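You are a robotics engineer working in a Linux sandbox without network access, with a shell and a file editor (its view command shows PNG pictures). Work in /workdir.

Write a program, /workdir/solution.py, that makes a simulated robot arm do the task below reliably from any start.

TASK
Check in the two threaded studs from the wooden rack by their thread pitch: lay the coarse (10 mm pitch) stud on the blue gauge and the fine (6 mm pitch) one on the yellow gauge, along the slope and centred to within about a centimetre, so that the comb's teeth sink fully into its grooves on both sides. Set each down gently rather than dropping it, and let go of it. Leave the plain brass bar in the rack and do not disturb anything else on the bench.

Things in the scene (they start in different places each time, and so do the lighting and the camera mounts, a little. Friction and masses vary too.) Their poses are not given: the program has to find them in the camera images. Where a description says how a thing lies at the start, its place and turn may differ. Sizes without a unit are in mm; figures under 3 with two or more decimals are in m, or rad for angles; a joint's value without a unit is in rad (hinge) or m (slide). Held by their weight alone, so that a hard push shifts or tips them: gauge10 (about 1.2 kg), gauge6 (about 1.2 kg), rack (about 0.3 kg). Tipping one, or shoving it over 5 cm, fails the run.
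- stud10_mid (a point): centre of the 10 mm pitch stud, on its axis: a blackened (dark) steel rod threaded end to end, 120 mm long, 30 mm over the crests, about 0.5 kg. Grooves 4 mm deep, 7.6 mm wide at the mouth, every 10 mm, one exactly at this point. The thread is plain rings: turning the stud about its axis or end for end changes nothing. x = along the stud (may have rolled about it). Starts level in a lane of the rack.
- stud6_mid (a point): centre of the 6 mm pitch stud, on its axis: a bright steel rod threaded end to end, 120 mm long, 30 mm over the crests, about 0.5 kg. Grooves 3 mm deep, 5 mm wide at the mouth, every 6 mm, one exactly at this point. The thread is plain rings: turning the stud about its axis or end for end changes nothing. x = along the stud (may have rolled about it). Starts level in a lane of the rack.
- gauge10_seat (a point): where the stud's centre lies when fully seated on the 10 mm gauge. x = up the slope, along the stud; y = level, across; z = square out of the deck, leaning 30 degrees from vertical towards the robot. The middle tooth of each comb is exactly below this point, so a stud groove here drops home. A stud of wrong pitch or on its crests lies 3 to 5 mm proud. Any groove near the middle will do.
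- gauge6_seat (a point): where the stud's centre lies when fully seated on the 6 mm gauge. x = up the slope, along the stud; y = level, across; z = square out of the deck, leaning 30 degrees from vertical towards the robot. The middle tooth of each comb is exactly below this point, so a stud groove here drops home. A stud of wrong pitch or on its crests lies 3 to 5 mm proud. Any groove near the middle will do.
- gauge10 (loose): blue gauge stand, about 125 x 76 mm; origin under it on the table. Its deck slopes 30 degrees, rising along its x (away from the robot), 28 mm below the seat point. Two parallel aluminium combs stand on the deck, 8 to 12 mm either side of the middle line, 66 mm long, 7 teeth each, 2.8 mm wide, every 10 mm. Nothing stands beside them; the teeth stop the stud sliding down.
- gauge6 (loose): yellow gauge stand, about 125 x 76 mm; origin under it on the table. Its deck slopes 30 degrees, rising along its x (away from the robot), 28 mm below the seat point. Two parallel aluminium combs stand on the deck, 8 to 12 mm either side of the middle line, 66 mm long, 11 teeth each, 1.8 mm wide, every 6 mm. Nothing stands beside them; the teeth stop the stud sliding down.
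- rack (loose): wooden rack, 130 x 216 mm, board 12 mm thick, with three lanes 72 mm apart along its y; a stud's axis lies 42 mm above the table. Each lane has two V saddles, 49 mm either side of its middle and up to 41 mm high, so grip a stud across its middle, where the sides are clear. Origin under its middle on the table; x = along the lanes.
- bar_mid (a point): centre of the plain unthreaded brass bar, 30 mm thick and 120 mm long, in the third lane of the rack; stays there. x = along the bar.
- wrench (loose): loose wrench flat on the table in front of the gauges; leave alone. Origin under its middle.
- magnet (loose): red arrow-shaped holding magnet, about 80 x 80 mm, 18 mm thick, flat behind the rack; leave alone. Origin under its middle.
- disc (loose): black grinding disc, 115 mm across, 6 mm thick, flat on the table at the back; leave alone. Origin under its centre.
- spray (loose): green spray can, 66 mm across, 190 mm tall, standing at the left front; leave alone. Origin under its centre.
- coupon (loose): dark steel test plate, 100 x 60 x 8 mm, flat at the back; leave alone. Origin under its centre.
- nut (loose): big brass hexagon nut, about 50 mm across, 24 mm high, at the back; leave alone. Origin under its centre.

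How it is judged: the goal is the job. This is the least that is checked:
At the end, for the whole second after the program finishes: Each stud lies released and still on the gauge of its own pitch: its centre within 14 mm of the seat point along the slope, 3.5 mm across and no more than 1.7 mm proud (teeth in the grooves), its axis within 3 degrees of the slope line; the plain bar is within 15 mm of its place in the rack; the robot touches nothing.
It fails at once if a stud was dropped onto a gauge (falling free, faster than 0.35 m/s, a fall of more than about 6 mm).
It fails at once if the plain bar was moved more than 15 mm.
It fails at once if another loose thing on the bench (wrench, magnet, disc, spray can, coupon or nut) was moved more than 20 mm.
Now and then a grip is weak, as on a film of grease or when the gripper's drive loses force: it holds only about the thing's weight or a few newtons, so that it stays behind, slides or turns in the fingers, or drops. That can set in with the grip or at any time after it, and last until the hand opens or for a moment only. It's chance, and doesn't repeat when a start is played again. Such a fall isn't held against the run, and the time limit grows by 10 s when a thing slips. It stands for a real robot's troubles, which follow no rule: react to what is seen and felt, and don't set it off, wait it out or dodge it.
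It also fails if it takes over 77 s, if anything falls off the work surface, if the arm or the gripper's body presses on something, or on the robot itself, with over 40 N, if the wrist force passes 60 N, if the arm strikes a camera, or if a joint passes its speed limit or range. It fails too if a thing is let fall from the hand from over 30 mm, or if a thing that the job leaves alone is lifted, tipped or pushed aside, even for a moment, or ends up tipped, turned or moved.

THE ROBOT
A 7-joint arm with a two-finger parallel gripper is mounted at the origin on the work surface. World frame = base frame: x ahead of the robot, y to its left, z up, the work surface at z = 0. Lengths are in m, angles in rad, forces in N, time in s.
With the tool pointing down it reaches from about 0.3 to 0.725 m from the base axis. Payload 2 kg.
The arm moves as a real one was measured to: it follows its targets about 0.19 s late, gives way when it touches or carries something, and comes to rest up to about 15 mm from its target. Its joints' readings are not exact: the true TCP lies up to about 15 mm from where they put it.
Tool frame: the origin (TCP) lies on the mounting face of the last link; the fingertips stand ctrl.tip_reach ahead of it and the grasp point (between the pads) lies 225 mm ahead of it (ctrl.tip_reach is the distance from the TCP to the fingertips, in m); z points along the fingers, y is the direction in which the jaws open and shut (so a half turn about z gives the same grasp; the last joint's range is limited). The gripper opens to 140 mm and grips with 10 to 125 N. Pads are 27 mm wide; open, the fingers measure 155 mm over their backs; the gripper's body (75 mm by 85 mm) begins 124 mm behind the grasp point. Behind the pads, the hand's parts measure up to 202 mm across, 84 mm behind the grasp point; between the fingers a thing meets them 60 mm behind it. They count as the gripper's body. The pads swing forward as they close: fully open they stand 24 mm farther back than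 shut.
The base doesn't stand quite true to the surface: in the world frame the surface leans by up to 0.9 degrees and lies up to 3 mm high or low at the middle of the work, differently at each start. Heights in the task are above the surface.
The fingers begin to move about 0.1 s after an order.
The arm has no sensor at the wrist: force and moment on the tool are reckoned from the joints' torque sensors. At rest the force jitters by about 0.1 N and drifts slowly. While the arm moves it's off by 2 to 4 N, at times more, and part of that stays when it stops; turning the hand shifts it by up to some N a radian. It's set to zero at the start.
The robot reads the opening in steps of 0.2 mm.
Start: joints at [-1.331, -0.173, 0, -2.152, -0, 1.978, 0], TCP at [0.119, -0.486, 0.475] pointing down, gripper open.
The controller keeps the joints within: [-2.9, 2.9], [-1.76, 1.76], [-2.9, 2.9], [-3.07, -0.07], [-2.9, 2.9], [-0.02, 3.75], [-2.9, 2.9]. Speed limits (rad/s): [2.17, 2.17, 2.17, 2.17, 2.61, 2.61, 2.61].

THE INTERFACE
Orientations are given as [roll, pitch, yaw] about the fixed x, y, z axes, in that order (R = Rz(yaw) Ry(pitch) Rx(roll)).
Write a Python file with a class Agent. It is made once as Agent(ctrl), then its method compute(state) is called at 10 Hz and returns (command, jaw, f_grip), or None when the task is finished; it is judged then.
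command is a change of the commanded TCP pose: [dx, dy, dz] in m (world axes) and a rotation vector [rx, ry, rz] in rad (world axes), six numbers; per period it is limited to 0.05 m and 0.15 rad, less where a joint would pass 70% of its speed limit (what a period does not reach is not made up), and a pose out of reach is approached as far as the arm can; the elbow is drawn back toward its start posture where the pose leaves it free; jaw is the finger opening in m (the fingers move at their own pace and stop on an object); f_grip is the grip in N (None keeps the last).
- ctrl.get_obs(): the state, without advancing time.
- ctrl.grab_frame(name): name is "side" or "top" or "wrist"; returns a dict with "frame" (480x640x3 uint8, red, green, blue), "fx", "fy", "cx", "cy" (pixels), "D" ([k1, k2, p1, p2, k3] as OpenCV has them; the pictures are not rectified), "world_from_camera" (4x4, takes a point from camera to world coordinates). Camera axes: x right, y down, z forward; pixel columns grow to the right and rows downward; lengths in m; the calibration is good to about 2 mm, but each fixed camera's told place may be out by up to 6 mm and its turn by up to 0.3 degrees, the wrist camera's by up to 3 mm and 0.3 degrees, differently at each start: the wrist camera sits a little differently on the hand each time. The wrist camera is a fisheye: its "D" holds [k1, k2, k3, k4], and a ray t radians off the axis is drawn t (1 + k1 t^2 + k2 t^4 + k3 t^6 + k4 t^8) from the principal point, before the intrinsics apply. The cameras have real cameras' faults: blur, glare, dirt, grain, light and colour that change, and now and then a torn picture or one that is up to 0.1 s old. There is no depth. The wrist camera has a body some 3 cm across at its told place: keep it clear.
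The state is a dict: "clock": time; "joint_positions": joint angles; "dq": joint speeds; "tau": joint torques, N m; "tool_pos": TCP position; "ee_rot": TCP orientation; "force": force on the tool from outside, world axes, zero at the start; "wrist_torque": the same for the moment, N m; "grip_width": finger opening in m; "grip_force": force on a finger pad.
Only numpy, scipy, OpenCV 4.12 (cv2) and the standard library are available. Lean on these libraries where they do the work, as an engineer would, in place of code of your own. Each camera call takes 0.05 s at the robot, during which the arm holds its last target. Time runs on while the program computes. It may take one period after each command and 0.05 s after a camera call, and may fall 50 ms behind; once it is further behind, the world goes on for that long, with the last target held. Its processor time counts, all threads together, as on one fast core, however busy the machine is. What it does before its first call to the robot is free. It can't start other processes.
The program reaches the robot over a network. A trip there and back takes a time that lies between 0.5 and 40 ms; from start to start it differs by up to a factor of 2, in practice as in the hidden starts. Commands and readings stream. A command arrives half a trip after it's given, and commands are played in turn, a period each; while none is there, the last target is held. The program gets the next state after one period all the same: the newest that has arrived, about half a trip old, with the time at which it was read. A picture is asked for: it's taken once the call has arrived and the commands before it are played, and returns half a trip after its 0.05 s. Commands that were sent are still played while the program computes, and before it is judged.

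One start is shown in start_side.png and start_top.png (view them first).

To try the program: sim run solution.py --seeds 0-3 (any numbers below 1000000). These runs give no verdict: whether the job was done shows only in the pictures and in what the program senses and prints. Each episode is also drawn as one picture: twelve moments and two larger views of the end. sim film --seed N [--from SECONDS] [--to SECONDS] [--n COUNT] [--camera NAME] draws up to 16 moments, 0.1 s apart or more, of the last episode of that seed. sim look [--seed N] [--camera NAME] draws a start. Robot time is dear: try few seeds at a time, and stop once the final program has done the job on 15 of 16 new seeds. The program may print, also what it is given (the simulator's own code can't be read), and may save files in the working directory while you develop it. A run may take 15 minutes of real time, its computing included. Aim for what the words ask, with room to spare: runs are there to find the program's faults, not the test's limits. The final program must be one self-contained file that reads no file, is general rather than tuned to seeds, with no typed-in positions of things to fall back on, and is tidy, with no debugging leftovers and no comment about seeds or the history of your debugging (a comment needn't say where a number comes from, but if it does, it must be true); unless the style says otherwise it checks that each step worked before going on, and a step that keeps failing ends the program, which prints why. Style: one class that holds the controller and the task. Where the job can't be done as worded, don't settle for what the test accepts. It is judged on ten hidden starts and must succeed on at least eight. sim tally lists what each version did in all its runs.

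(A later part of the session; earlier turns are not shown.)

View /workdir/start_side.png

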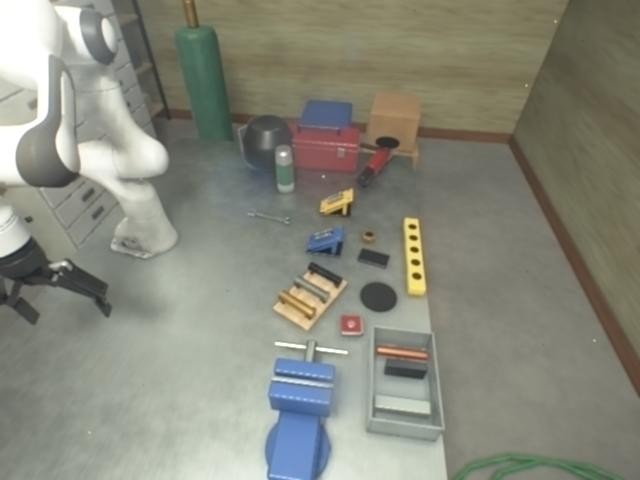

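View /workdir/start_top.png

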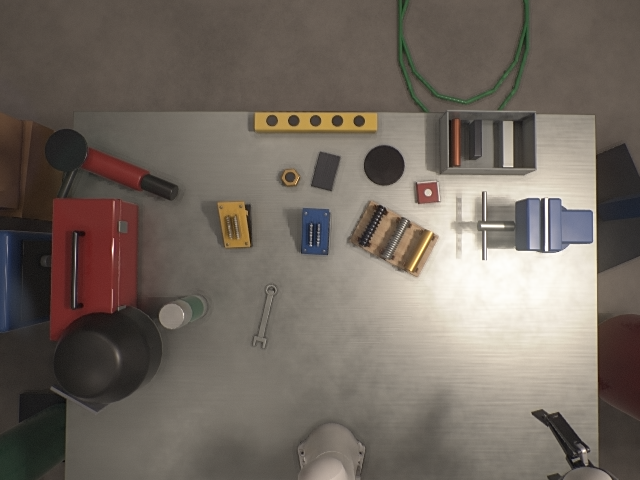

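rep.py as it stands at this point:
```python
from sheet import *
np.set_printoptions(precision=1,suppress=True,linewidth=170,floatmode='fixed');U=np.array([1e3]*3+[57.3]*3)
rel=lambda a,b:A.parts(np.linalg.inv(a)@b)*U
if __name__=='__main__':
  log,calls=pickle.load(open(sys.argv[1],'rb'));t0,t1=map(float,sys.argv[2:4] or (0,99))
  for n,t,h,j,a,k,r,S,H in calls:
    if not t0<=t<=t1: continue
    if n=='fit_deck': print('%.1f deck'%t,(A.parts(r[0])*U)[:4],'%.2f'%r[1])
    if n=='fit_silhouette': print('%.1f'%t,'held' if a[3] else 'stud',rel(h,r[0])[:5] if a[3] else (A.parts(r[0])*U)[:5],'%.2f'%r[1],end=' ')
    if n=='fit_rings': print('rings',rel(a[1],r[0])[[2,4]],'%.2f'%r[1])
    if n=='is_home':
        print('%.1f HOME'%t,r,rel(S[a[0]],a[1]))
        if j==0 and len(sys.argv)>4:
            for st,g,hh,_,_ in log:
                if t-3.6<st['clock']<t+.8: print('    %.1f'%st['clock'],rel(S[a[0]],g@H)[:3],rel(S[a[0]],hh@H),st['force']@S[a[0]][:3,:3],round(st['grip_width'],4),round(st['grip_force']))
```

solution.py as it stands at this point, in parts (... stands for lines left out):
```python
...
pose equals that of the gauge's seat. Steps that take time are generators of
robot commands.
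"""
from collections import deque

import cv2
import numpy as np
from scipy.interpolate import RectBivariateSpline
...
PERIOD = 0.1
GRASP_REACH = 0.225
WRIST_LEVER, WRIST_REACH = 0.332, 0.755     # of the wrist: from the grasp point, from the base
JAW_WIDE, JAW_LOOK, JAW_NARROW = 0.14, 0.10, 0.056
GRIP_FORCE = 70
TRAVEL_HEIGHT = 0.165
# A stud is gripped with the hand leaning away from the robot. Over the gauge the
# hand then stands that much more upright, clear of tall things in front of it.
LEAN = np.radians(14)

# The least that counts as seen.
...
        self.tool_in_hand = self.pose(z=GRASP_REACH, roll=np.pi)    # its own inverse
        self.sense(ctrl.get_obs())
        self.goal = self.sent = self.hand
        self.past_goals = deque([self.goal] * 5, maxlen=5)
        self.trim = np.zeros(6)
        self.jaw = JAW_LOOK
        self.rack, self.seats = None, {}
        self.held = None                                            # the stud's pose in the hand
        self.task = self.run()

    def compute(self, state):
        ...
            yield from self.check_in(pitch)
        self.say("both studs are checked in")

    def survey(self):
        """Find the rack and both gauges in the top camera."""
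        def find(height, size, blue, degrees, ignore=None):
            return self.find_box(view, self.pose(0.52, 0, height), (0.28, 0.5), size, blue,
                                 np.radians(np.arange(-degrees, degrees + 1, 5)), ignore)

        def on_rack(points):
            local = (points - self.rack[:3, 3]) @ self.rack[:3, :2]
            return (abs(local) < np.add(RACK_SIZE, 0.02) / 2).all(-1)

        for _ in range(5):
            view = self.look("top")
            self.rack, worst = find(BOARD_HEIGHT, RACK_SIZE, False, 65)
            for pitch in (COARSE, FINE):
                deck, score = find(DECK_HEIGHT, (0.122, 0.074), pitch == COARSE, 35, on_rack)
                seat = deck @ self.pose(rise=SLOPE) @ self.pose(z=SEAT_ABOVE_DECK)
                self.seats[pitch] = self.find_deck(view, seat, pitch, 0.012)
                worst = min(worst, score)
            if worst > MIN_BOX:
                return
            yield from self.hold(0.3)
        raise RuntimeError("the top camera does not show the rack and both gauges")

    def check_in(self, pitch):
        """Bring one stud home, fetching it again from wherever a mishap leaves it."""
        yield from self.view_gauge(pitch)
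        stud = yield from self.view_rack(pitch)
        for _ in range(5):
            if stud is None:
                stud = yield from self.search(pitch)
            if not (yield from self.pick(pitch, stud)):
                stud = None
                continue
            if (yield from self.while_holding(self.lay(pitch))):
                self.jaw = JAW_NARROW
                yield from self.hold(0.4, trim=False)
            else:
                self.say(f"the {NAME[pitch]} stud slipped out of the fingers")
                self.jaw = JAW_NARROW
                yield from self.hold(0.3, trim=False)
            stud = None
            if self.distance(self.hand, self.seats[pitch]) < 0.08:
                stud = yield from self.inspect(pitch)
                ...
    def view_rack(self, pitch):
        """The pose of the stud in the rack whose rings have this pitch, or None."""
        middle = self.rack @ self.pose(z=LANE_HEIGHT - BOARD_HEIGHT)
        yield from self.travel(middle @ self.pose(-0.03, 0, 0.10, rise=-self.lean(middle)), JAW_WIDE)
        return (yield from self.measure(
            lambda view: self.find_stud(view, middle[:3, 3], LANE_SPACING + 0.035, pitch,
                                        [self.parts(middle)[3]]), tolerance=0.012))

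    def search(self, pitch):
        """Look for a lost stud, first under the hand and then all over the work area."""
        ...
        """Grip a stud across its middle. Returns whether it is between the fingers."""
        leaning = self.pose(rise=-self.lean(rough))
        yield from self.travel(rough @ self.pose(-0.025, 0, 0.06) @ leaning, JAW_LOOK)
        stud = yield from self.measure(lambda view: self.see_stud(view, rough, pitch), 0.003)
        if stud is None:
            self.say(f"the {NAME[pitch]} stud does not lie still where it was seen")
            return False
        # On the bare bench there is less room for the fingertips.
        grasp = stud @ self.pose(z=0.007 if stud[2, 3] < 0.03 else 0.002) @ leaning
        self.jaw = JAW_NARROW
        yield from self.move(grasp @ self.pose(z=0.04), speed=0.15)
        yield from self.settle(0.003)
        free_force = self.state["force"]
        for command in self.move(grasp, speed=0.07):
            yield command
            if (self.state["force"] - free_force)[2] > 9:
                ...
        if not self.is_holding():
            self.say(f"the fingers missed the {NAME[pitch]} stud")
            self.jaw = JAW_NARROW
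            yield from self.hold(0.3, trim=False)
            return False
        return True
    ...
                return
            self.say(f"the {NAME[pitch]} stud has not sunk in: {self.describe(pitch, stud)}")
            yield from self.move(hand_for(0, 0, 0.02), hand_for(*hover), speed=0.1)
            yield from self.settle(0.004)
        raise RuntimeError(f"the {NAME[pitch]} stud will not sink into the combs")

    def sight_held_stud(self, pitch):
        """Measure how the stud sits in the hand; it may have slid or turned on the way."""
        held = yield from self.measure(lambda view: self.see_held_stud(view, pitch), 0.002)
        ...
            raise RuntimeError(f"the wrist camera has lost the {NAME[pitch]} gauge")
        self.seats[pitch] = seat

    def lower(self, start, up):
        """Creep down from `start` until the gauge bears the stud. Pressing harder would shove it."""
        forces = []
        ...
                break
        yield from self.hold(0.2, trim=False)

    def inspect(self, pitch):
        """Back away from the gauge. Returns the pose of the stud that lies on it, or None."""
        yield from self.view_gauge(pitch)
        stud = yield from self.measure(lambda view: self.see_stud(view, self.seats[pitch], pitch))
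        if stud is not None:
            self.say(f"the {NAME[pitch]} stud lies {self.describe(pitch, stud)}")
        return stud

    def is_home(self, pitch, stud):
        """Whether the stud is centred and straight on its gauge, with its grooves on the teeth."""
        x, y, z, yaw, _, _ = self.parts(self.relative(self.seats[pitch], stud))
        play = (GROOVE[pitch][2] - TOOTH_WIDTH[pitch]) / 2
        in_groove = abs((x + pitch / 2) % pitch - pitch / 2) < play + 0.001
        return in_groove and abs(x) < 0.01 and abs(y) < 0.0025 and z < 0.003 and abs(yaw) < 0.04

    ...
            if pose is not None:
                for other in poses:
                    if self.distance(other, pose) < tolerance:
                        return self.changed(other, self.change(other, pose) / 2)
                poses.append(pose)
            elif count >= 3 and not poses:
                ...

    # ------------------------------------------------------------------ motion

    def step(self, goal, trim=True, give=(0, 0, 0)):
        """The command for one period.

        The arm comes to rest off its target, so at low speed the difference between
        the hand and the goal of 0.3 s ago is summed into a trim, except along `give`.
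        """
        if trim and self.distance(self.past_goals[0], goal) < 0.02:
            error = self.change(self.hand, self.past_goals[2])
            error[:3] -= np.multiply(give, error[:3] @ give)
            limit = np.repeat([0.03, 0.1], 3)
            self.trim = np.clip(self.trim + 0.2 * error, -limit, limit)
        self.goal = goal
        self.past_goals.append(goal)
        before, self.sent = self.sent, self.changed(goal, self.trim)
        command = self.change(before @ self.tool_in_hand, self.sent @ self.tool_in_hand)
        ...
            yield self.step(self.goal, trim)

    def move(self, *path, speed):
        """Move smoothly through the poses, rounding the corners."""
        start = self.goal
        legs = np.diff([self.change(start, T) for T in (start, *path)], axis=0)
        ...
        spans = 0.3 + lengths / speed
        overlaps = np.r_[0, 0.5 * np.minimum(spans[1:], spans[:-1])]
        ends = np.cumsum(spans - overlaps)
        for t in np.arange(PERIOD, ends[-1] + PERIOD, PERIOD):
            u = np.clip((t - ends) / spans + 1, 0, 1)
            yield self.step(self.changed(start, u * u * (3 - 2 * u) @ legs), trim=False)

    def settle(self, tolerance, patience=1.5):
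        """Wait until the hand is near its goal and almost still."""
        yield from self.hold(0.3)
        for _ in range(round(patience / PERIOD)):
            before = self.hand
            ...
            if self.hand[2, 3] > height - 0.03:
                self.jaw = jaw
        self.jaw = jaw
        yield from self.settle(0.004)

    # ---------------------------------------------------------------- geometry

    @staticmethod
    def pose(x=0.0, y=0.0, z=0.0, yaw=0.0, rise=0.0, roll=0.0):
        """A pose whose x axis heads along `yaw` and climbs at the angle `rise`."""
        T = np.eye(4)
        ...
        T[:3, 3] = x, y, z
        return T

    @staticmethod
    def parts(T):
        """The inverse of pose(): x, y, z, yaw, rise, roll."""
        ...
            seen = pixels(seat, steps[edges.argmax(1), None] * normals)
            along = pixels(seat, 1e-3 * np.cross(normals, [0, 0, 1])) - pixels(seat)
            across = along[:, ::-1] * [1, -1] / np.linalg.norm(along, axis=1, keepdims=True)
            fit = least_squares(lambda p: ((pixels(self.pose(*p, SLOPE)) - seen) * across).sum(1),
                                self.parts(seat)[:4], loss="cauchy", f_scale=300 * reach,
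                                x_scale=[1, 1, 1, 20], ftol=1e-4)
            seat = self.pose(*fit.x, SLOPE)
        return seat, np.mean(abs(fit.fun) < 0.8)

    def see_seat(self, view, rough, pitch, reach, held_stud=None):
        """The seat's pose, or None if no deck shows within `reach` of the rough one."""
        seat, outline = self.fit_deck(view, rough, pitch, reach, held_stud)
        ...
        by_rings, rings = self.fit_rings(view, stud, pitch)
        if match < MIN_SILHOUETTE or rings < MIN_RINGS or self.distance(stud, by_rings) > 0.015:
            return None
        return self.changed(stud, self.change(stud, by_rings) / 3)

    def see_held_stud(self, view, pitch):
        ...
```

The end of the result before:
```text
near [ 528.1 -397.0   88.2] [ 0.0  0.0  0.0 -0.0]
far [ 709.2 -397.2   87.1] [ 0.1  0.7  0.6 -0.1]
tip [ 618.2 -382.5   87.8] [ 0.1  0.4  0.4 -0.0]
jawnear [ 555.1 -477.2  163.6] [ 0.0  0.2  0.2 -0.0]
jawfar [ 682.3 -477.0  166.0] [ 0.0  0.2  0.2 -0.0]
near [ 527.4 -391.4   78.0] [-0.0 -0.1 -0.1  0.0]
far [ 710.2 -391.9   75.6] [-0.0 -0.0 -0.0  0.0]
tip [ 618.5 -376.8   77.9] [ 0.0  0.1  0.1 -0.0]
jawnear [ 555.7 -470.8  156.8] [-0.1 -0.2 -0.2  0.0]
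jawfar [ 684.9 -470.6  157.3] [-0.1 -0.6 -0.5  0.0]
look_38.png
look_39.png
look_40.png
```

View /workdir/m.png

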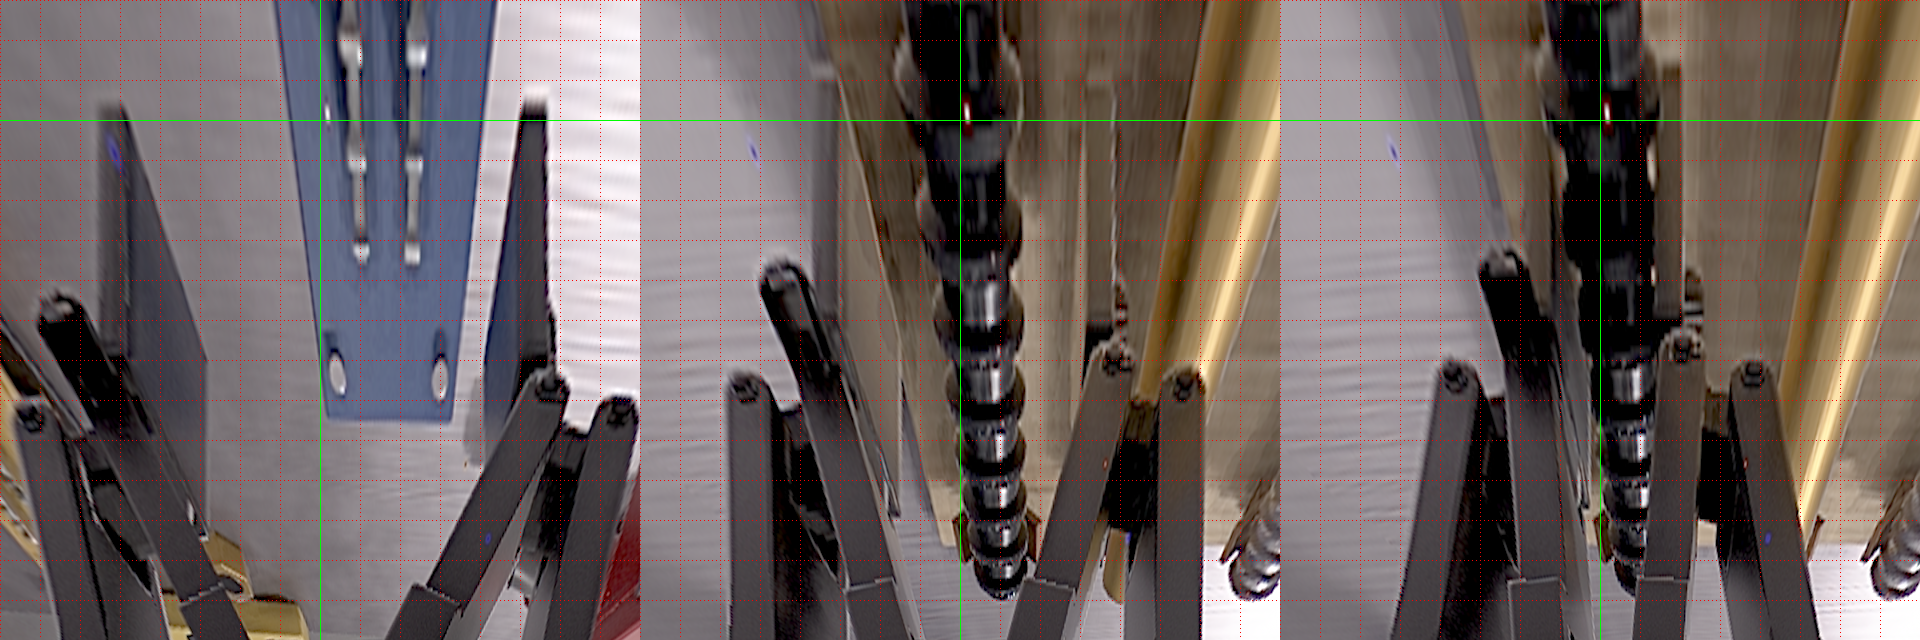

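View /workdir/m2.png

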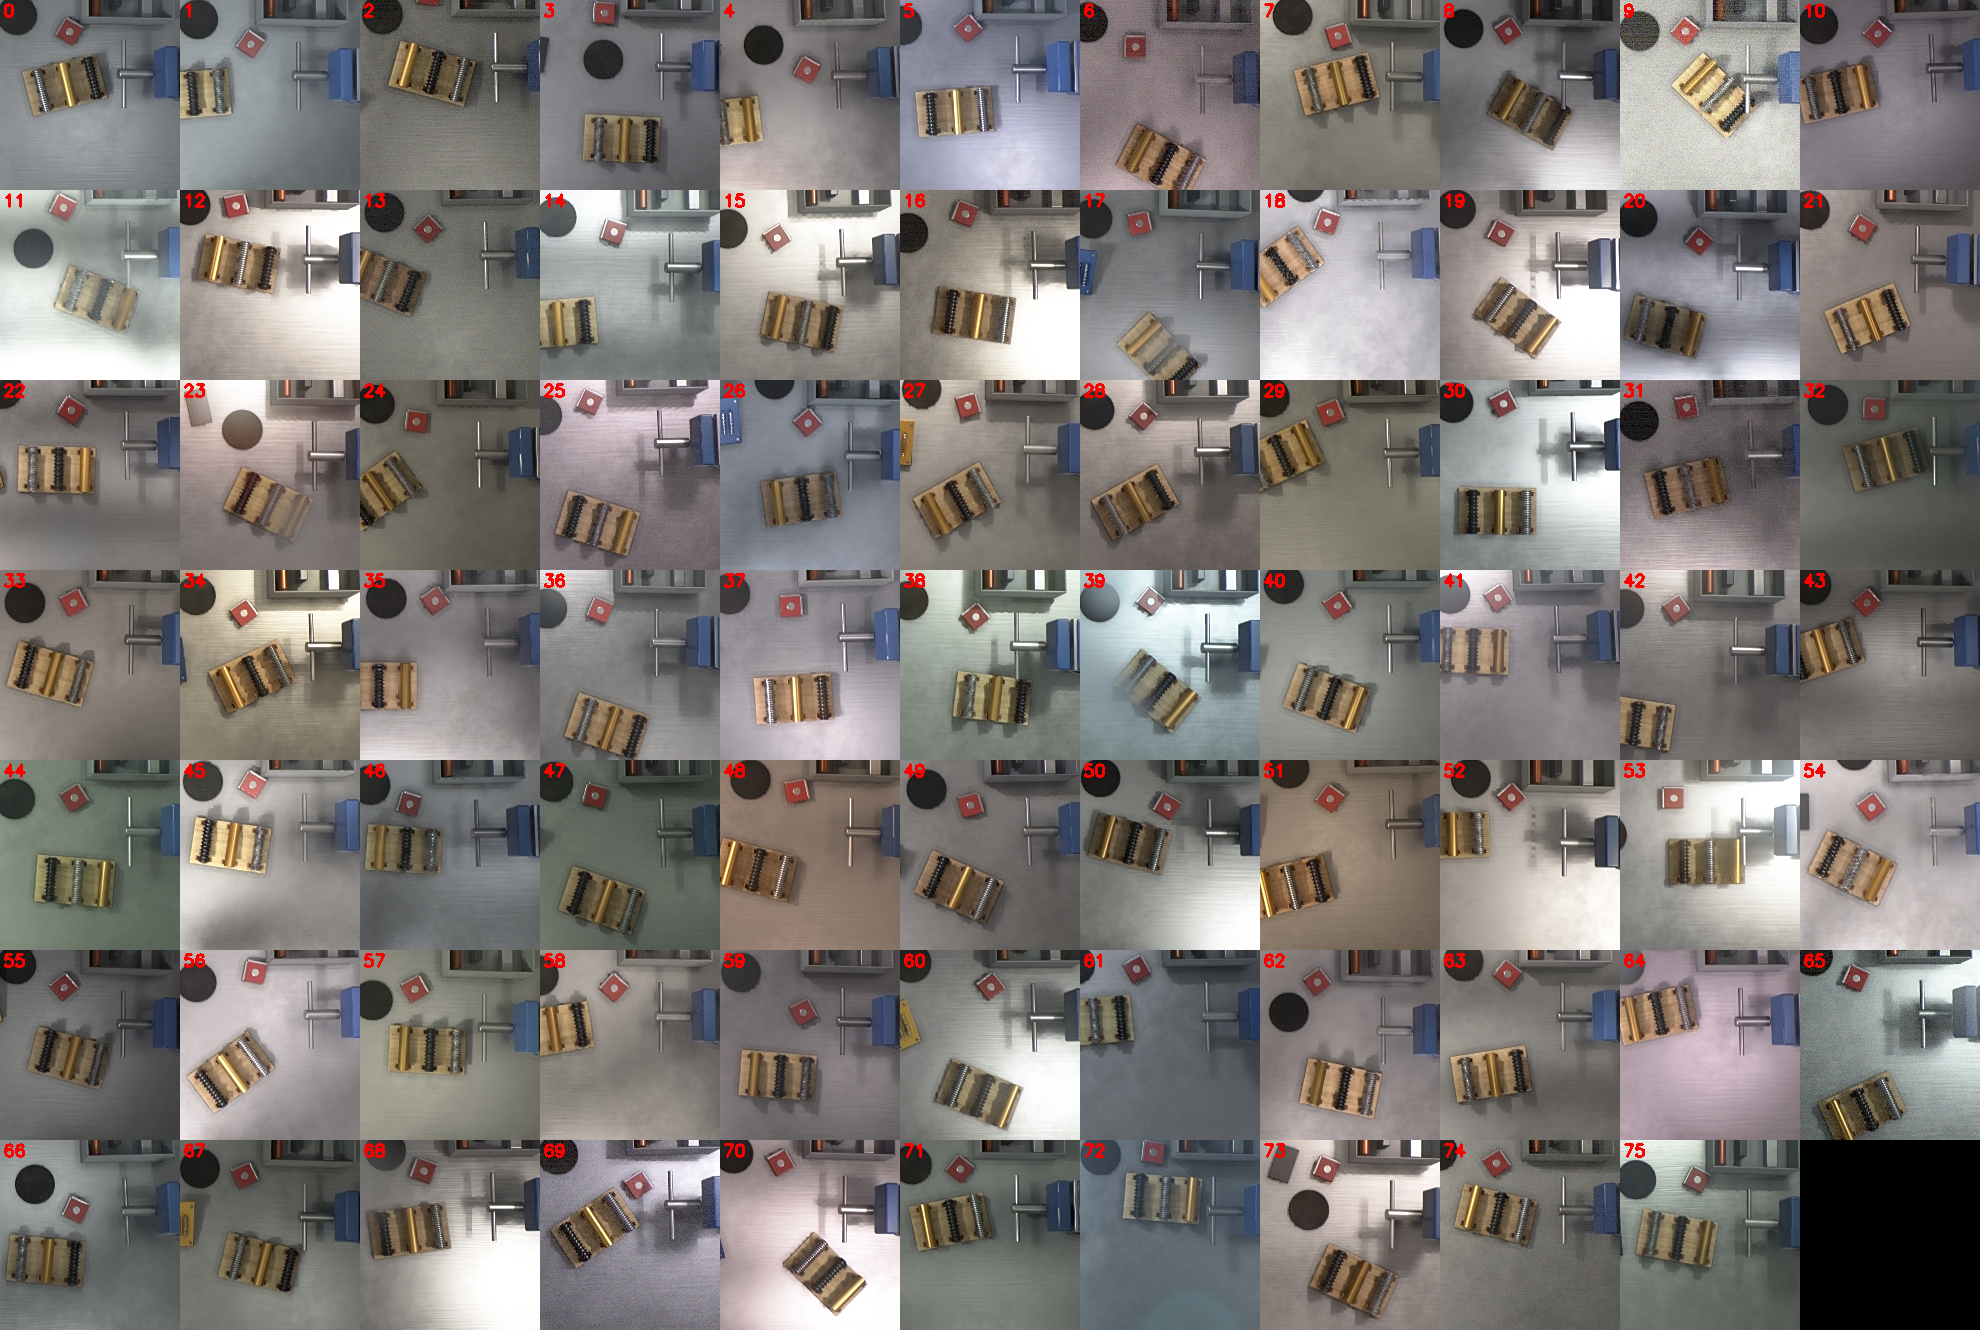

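```bash
cd /workdir; cat > ed.py <<'E'
s=open('solution.py').read()
def cut(a,b,new):
    global s
    i=s.index(a);j=s.index(b,i) if b else len(s);s=s[:i]+new+s[j:]
def rep(a,b):
    global s
    assert s.count(a)==1,(a,s.count(a));s=s.replace(a,b)
def done(): open('solution.py','w').write(s)
E
python3 - <<'E'
from ed import *
rep("from collections import deque\n","from collections import deque\nfrom itertools import product\n")
rep("0.14, 0.10, 0.056","0.14, 0.10, 0.052")
rep("\n# Robot.\n",'''# The vise's handle, measured likewise, as balls (x, y, z, radius) from the middle of its front face.
VISE_AXIS_HEIGHT = 0.082
VISE_HANDLE = np.array([(x, 0.078, 0, 0.006) for x in np.linspace(-0.087, 0.087, 25)]
                       + [(0, y, 0, 0.015) for y in np.linspace(0, 0.083, 9)])

# Robot.
''')
rep("GRIP_FORCE = 70\n",'''GRIP_FORCE = 70
# Pads, links and knuckles at JAW_NARROW as boxes in the hand's frame: middle height, half sizes.
HAND_BOXES = ((0.02, (0.0135, 0.034, 0.037)), (0.09, (0.019, 0.056, 0.032)), (0.16, (0.038, 0.064, 0.04)))
CLEARANCE = 0.018
''')
rep("        self.rack, self.seats = None, {}\n","        self.rack, self.seats = None, {}\n        self.obstacles = np.empty((0, 4))                           # balls: x, y, z, radius\n")
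cut('    def survey(','    def check_in(','''    def survey(self):
        """Find the rack, both gauges and the vise in the top camera."""
        def find(height, size, blue, degrees, ignore=None):
            return self.find_box(view, self.pose(0.52, 0, height), (0.28, 0.5), size, blue,
                                 np.radians(np.arange(-degrees, degrees + 1, 5)), ignore)

        def rack_and_beyond(points):
            offset = points - self.rack[:3, 3]
            on_rack = (abs(offset @ self.rack[:3, :2]) < np.add(RACK_SIZE, 0.02) / 2).all(-1)
            return on_rack | (offset[..., 1] < -0.1)

        for _ in range(5):
            view = self.look("top")
            others = [self.look("top")["frame"] for _ in range(2)]
            view["frame"] = np.median([view["frame"], *others], axis=0)
            self.rack, worst = find(BOARD_HEIGHT, RACK_SIZE, False, 65)
            for pitch in (COARSE, FINE):
                deck, score = find(DECK_HEIGHT, (0.122, 0.074), pitch == COARSE, 35, rack_and_beyond)
                seat = deck @ self.pose(rise=SLOPE) @ self.pose(z=SEAT_ABOVE_DECK)
                self.seats[pitch] = self.find_deck(view, seat, pitch, 0.012)
                worst = min(worst, score)
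            if worst > MIN_BOX:
                self.obstacles = self.find_vise_handle(view)
                return
            yield from self.hold(0.3)
        raise RuntimeError("the top camera does not show the rack and both gauges")

''')
rep('''            if (yield from self.while_holding(self.lay(pitch))):
                self.jaw = JAW_NARROW
                yield from self.hold(0.4, trim=False)
            else:
                self.say(f"the {NAME[pitch]} stud slipped out of the fingers")
                self.jaw = JAW_NARROW
                yield from self.hold(0.3, trim=False)
''','''            if not (yield from self.as_long_as(self.is_holding, self.lay(pitch))):
                self.say(f"the {NAME[pitch]} stud slipped out of the fingers")
            yield from self.let_go()
''')
rep('''        return (yield from self.measure(
            lambda view: self.find_stud(view, middle[:3, 3], LANE_SPACING + 0.035, pitch,
                                        [self.parts(middle)[3]]), tolerance=0.012))
''','''        stud = yield from self.measure(
            lambda view: self.find_stud(view, middle[:3, 3], LANE_SPACING + 0.035, pitch,
                                        [self.parts(middle)[3]]), tolerance=0.012)
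        if stud is not None:
            # The arm and the top camera disagree about the vise by as much as about the rack.
            lanes = self.points(middle, 0, LANE_SPACING * np.arange(-1, 2))
            error = min(stud[:3, 3] - lanes, key=np.linalg.norm)
            self.rack[:3, 3] += error
            self.obstacles[:, :3] += error
        return stud
''')
rep("rise=-self.lean(middle)), JAW_WIDE)","rise=-LEAN), JAW_WIDE)")
cut('    def lean(','    def sight_held_stud(','''    def clearance(self, frame, boxes=HAND_BOXES):
        """The gap, up to CLEARANCE, between the obstacles and some boxes on a frame's z axis."""
        balls = self.points(np.linalg.inv(frame), *self.obstacles[:, :3].T)
        beyond = np.array([abs(balls - [0, 0, height]) - half for height, half in boxes])
        gaps = np.linalg.norm(np.maximum(beyond, 0), axis=-1) + np.minimum(beyond.max(-1), 0)
        return np.min(gaps - self.obstacles[:, 3], initial=CLEARANCE)

    def plan_grasp(self, stud):
        """The hand's pose on the stud: the usual one, or the nearest that is clear and in reach."""
        # On the bare bench there is less room for the fingertips.
        on_bench = stud[2, 3] < self.rack[2, 3] + 0.016
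        options = []
        for shift, lean, roll in product((0, -0.012, 0.012, -0.022, 0.022), LEAN - 0.1 * np.arange(5),
                                         (0,) if on_bench else (0, -0.17, 0.17, -0.34, 0.34)):
            height = 0.007 if on_bench else 0.002 + 0.012 * abs(roll)
            grasp = self.pose(shift, roll=roll) @ self.pose(z=height, rise=-lean)
            hand = stud @ grasp
            overreach = max(0, np.hypot(*self.points(hand, 0, 0, WRIST_LEVER)[:2]) - WRIST_REACH)
            cost = (60 * abs(shift) + 3 * (LEAN - lean) + 2 * abs(roll)
                    + 100 * overreach - 300 * self.clearance(hand))
            if overreach < 0.03:
                options.append((cost, grasp))
        if not options:
            raise RuntimeError("the stud lies out of reach")
        return min(options, key=lambda option: option[0])[1]

    def plan_lift(self):
        """The hand's poses that lift the held stud: straight up, or aslant past an obstacle."""
        stud_box = [(0, (STUD_LENGTH / 2, STUD_RADIUS, 0.7 * STUD_RADIUS))]

        def path(x, y):
            return [self.pose(x * u, y * u, 0.008 + 0.07 * u) @ self.goal for u in np.linspace(0, 1, 6)]

        def cost(aside):
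            gaps = [min(self.clearance(T), self.clearance(T @ self.held, stud_box)) for T in path(*aside)]
            return np.hypot(*aside) - 20 * (min(gaps) + np.mean(gaps))

        aside = min(product((0, -0.03, 0.03, -0.06, 0.06), repeat=2), key=cost)
        return path(*aside)[::5] if any(aside) else []

    def pick(self, pitch, rough):
        """Grip a stud across its middle. Returns whether it is between the fingers."""
        grasp = self.plan_grasp(rough)
        yield from self.travel(rough @ grasp @ self.pose(-0.055, 0, 0.085), JAW_LOOK)
        stud = yield from self.measure(lambda view: self.see_stud(view, rough, pitch), 0.003)
        if stud is None:
            self.say(f"the {NAME[pitch]} stud does not lie still where it was seen")
            return False
        self.jaw = JAW_NARROW
        free_force = self.state["force"]
        if not (yield from self.as_long_as(lambda: np.linalg.norm(self.state["force"] - free_force) < 9,
                                           self.reach_for(stud @ grasp))):
            self.say(f"something is in the way of the fingers at the {NAME[pitch]} stud")
            yield from self.move(self.hand @ self.pose(z=0.07), speed=0.2)
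            return False
        seen = self.relative(self.hand, stud)
        self.held = self.pose(seen[0, 3], 0, seen[2, 3], rise=self.parts(seen)[4])
        self.jaw = 0.0
        yield from self.hold(0.5, trim=False)
        if not self.is_holding():
            self.say(f"the fingers missed the {NAME[pitch]} stud")
            yield from self.let_go()
            return False
        return True

    def reach_for(self, hand):
        yield from self.move(hand @ self.pose(z=0.075), speed=0.15)
        yield from self.settle(0.006)
        yield from self.move(hand, speed=0.08)
        yield from self.settle(0.0025, patience=1.0)

    def let_go(self):
        self.jaw = JAW_NARROW
        yield from self.hold(0.4, trim=False)

    def is_holding(self):
        return STUD_RADIUS < self.state["grip_width"] < 2.4 * STUD_RADIUS

    @staticmethod
    def as_long_as(condition, steps):
        """Run the steps while the condition holds. Returns whether they were finished."""
        for command in steps:
            yield command
            if not condition():
                return False
        return True

    def hand_for(self, pitch, *offset):
        """The hand's pose that puts the held stud at an offset from its seat."""
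        return self.seats[pitch] @ self.pose(*offset) @ np.linalg.inv(self.held)

    def lay(self, pitch):
        """Carry the held stud to its gauge and lower it until it rests in the combs."""
        lift = self.plan_lift()
        if lift:
            yield from self.move(*lift, speed=0.1)
        # From here the camera sees the stud's near end against the deck's paint.
        hover = (0.022, 0.004, 0.04)
        yield from self.travel(self.hand_for(pitch, *hover), self.jaw, speed=0.33)
        for _ in range(4):
            yield from self.sight_held_stud(pitch)
            yield from self.sight_seat(pitch, 0.02)
            yield from self.move(self.hand_for(pitch, 0, 0, 0.03), speed=0.1)
            borne = yield from self.lower(pitch)
            yield from self.sight_seat(pitch, 0.006)
            stud = self.hand @ self.held
            if borne and self.is_home(pitch, stud, slack=0.0003):
                return
            self.say(f"the {NAME[pitch]} stud has not sunk in: {self.describe(pitch, stud)}")
            yield from self.move(self.hand_for(pitch, 0, 0, 0.025), self.hand_for(pitch, *hover), speed=0.1)
            yield from self.settle(0.005)
        raise RuntimeError(f"the {NAME[pitch]} stud will not sink into the combs")

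''')
cut('    def lower(','    def inspect(','''    def lower(self, pitch):
        """Creep down, watching the gauge. Returns whether it came to bear the stud.

        The hand never stops on the way, since the joints' friction throws it aside
        at each start, and it presses lightly, since the gauge slides easily.
        """
        up = self.seats[pitch][:3, 2]
        height = self.relative(self.seats[pitch], self.goal @ self.held)[2, 3]
        forces, levels = [], []
        for count in range(70):
            if count % 3 == 2:
                seat = self.see_seat(self.look(), self.seats[pitch], pitch, 0.005, self.hand @ self.held)
                if seat is not None and self.distance(seat, self.seats[pitch]) < 0.008:
                    self.seats[pitch] = self.between(self.seats[pitch], seat, 0.5)
            x, y, z = self.relative(self.seats[pitch], self.hand @ self.held)[:3, 3]
            forces.append(self.state["force"] @ up)
            levels.append(self.hand[:3, 3] @ up)
            load = np.mean(forces[-2:]) - np.percentile(forces[-25:], 30)
            stalled = count > 3 and levels[-3] - levels[-1] < 0.0007
            if load > 5.5 or (load > 2.5 and stalled and z < 0.008):
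                yield from self.hold(0.2, trim=False)
                return True
            if z < -0.009 or height < z - 0.03:
                break
            astray = 0.004 < z < 0.012 and max(abs(x), abs(y) / 2) > 0.001
            height -= 0.0005 if astray else np.interp(z, (0.012, 0.022), (0.0012, 0.0022))
            yield self.step(self.hand_for(pitch, 0, 0, height), give=up)
        return False

''')
rep("def is_home(self, pitch, stud):","def is_home(self, pitch, stud, slack=0.001):")
rep("< play + 0.001","< play + slack")
rep("return self.changed(other, self.change(other, pose) / 2)","return self.between(other, pose, 0.5)")
rep("return self.changed(stud, self.change(stud, by_rings) / 3)","return self.between(stud, by_rings, 0.33)")
rep('''    @staticmethod
    def points(''','''    def between(self, start, end, share):
        return self.changed(start, share * self.change(start, end))

    @staticmethod
    def points(''')
cut('    def step(','        self.goal = goal\n','''    def step(self, goal, trim=True, give=(0, 0, 0)):
        """The command for one period.

        The arm comes to rest off its target, so the difference between the hand and
        the goal of 0.3 s ago is summed into a trim, except along the direction `give`.
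        """
        if trim:
            error = self.change(self.hand, self.past_goals[0])
            error[:3] -= np.multiply(give, error[:3] @ give)
            limit = np.repeat([0.025, 0.08], 3)
            self.trim = np.clip(self.trim + 0.22 * error, -limit, limit)
''')
rep("deque([self.goal] * 5, maxlen=5)","deque([self.goal] * 3, maxlen=3)")
rep('''"""Move smoothly through the poses, rounding the corners."""''','''"""Move smoothly through the poses, rounding the corners. A slow, straight move is trimmed."""''')
rep('''        for t in np.arange(PERIOD''','''        heading = legs[0, :3] / (np.linalg.norm(legs[0, :3]) + 1e-9)
        trim = len(path) == 1 and speed <= 0.1
        for t in np.arange(PERIOD''')
rep("@ legs), trim=False)","@ legs), trim, heading)")
rep('''        yield from self.hold(0.3)
        for _ in range(round(patience''','''        yield from self.hold(0.3, trim=False)
        for _ in range(round(patience''')
rep("        yield from self.settle(0.004)\n","        yield from self.settle(0.005)\n")
rep('''    @staticmethod
    def deck_outline(''','''    def find_vise_handle(self, view):
        """Balls that cover the handle of the blue vise to the right of the rack; it may overhang it."""
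        cell = 0.002
        x, y = np.arange(0.3, 0.8, cell), np.arange(self.rack[1, 3] - 0.08, -0.7, -cell)
        points = self.points(self.pose(z=VISE_AXIS_HEIGHT), x[:, None], y)
        blue = cv2.medianBlur(self.tint(self.colours(view, points), True), 5) > 0.5
        solid = uniform_filter1d(blue.sum(0) * cell, 5) > 0.06
        if not solid.any():
            return np.empty((0, 4))
        face = solid.argmax()
        middle = np.median(x[np.nonzero(blue[:, face:face + 20])[0]])
        return VISE_HANDLE + [middle, y[face], VISE_AXIS_HEIGHT, 0]

    @staticmethod
    def deck_outline(''')
cut("            fit = least_squares(lambda p: ((pixels",'    def see_seat(','''            # Glare and shade move the paint's edges, so each side and the screws' size may give a little.
            side = np.round(np.arctan2(normals[:, 1], normals[:, 0]) / (np.pi / 2)).astype(int) % 4
            group = np.where(local[:, 2] > -SEAT_ABOVE_DECK, 4, side)

            def misfit(p):
                off_edge = ((pixels(self.pose(*p[:4], SLOPE)) - seen) * across).sum(1)
                return np.r_[off_edge - p[4:][group], np.repeat(0.15 * p[4:], 60)]

            fit = least_squares(misfit, np.r_[self.parts(seat)[:4], np.zeros(5)], loss="cauchy",
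                                f_scale=300 * reach, x_scale=[1e-3] * 3 + [0.02] + [1] * 5, ftol=1e-3)
            seat = self.pose(*fit.x[:4], SLOPE)
        return seat, np.mean(abs(fit.fun[:len(local)]) < 0.8)

''')
done()
E
cat > t9.py <<'E'
from rep import *
import glob,time
log,calls=pickle.load(open(glob.glob('d/r_b_*')[0],'rb'))
for n,t,h,j,a,k,r,S,H in calls:
    if n=='fit_deck': t0=time.process_time();q=A.fit_deck(*a);print('%.1f'%t,(A.parts(r[0])*U)[:4],(A.parts(q[0])*U)[:4],'%.2f %.3f'%(q[1],time.process_time()-t0))
f=pickle.load(open(sorted(glob.glob('d/start*'))[0],'rb'))[1]['top']
N=sorted(glob.glob('pics/look_*'),key=lambda n:int(n[10:-4]));N=N[:6]+N[8:];I=[]
for s,n in enumerate(N):
    im=cv2.imread(n);f['frame']=im[...,::-1].copy();A.look=lambda c:dict(f);A.seats={};list(A.survey())
    for u in A.project(f,A.obstacles[:,:3]): cv2.circle(im,tuple(int(k) for k in u.round()),0,(0,0,255))
    for T in A.seats.values():
        for u in A.project(f,A.points(T,*A.deck_outline(0)[0].T)): cv2.circle(im,tuple(int(k) for k in u.round()),0,(0,255,0))
    for k in(-1,0):
        st=A.rack@A.pose(0,k*.072,.03);g=A.plan_grasp(st);A.goal=st@g;A.held=np.linalg.inv(g);L=A.plan_lift()
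        if L or abs(A.parts(g)[[0,5]]).max()>.001: print(s,k,A.parts(g)*U,'clear %.0f'%(1e3*A.clearance(st@g)),A.change(A.goal,L[-1])[:2]*1e3 if L else '')
    I.append(cv2.resize(im[160:310,140:530],None,fx=.84,fy=.84,interpolation=cv2.INTER_AREA))
save(I,6)
E
OMP_NUM_THREADS=1 python3 t9.py
```

View /workdir/m.png

```text
4.7 [576.9 401.5  97.9  14.1] [577.6 401.6  96.8  14.1] 0.90 0.084
4.8 [577.1 401.5  98.0  14.1] [577.8 401.5  96.8  14.1] 0.92 0.084
18.4 [579.8 401.0  96.9  14.2] [580.2 400.8  95.3  14.1] 0.95 0.052
18.6 [579.5 401.0  97.8  14.1] [580.1 400.7  95.6  14.0] 1.00 0.050
21.1 [578.4 401.4  95.8  14.4] [578.4 401.1  95.8  14.3] 1.00 0.036
21.3 [578.7 401.3  95.5  14.2] [578.5 401.1  95.7  14.1] 0.97 0.044
24.1 [577.4 401.3  97.2  14.3] [578.2 401.2  95.6  14.1] 0.96 0.047
24.2 [577.4 401.4  97.4  14.3] [578.2 401.3  95.5  14.3] 0.96 0.045
26.8 [578.2 401.1  98.2  14.2] [578.5 401.0  97.8  14.2] 0.97 0.072
26.9 [578.2 401.2  98.0  14.1] [578.2 401.0  98.1  14.1] 0.94 0.074
29.9 [545.1  85.5  93.3 -17.0] [545.7  85.2  92.5 -17.0] 0.81 0.070
30.1 [545.3  85.5  93.1 -17.1] [545.6  85.3  92.7 -17.2] 0.84 0.076
56.6 [546.8  84.2  91.6 -16.6] [547.0  83.9  90.4 -16.8] 0.91 0.047
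56.8 [547.1  83.9  90.3 -16.9] [547.0  83.9  90.5 -16.8] 0.90 0.048
58.8 [545.3  85.6  92.0 -16.5] [545.5  85.3  91.3 -16.6] 0.89 0.044
58.9 [544.7  86.2  93.9 -16.7] [545.3  85.3  91.5 -16.6] 0.98 0.046
59.1 [547.8  82.9  83.9 -16.9] [546.3  84.4  88.7 -16.9] 0.89 0.056
59.3 [547.8  82.9  83.8 -17.0] [546.4  84.4  88.4 -16.9] 0.95 0.056
60.7 [544.7  86.2  92.1 -16.4] [545.0  85.7  90.8 -16.5] 0.93 0.052
60.9 [544.6  86.2  92.2 -16.4] [545.0  85.7  91.0 -16.5] 0.91 0.053
63.4 [545.1  85.1  94.0 -17.0] [545.6  84.8  93.5 -17.0] 0.95 0.084
63.5 [545.1  85.1  93.9 -17.0] [545.6  84.9  93.4 -17.0] 0.98 0.079
0 -1 [  0.0   0.7   4.0  -2.4 -13.8 -10.0] clear 18 [ 0.0 30.0]
7 -1 [  0.0   0.7   4.0  -2.4 -13.8 -10.0] clear 17 [ 0.0 30.0]
8 -1 [  0.0   0.0   2.0   0.0 -14.0   0.0] clear 18 [-60.0 -60.0]
9 -1 [-12.0   0.0   2.0   0.0   3.2   0.0] clear 18 [-60.0 -60.0]
9 0 [ 0.0  0.0  2.0  0.0 -8.3  0.0] clear 18 [-30.0  30.0]
11 -1 [  0.0   0.0   2.0   0.0 -14.0   0.0] clear 18 [-60.0  60.0]
21 -1 [  0.0   0.7   4.0  -2.4 -13.8 -10.0] clear 18 
26 -1 [  0.0   0.7   4.0  -2.4 -13.8 -10.0] clear 17 [ 0.0 30.0]
32 -1 [  0.0   0.7   4.0  -2.4 -13.8 -10.0] clear 18 
38 -1 [  0.0   0.0   2.0   0.0 -14.0   0.0] clear 18 [-30.0 -60.0]
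53 -1 [  0.0   2.0   5.7  -4.8 -13.2 -20.0] clear 17 [ 0.0 30.0]
55 -1 [  0.0   0.7   4.0  -2.4 -13.8 -10.0] clear 18 
57 -1 [  0.0   0.7   4.0  -2.4 -13.8 -10.0] clear 18 
67 -1 [  0.0   0.0   2.0   0.0 -14.0   0.0] clear 18 [-30.0  60.0]
72 -1 [  0.0   2.0   5.7  -0.8  -2.4 -19.5] clear 18 [ 0.0 30.0]
```

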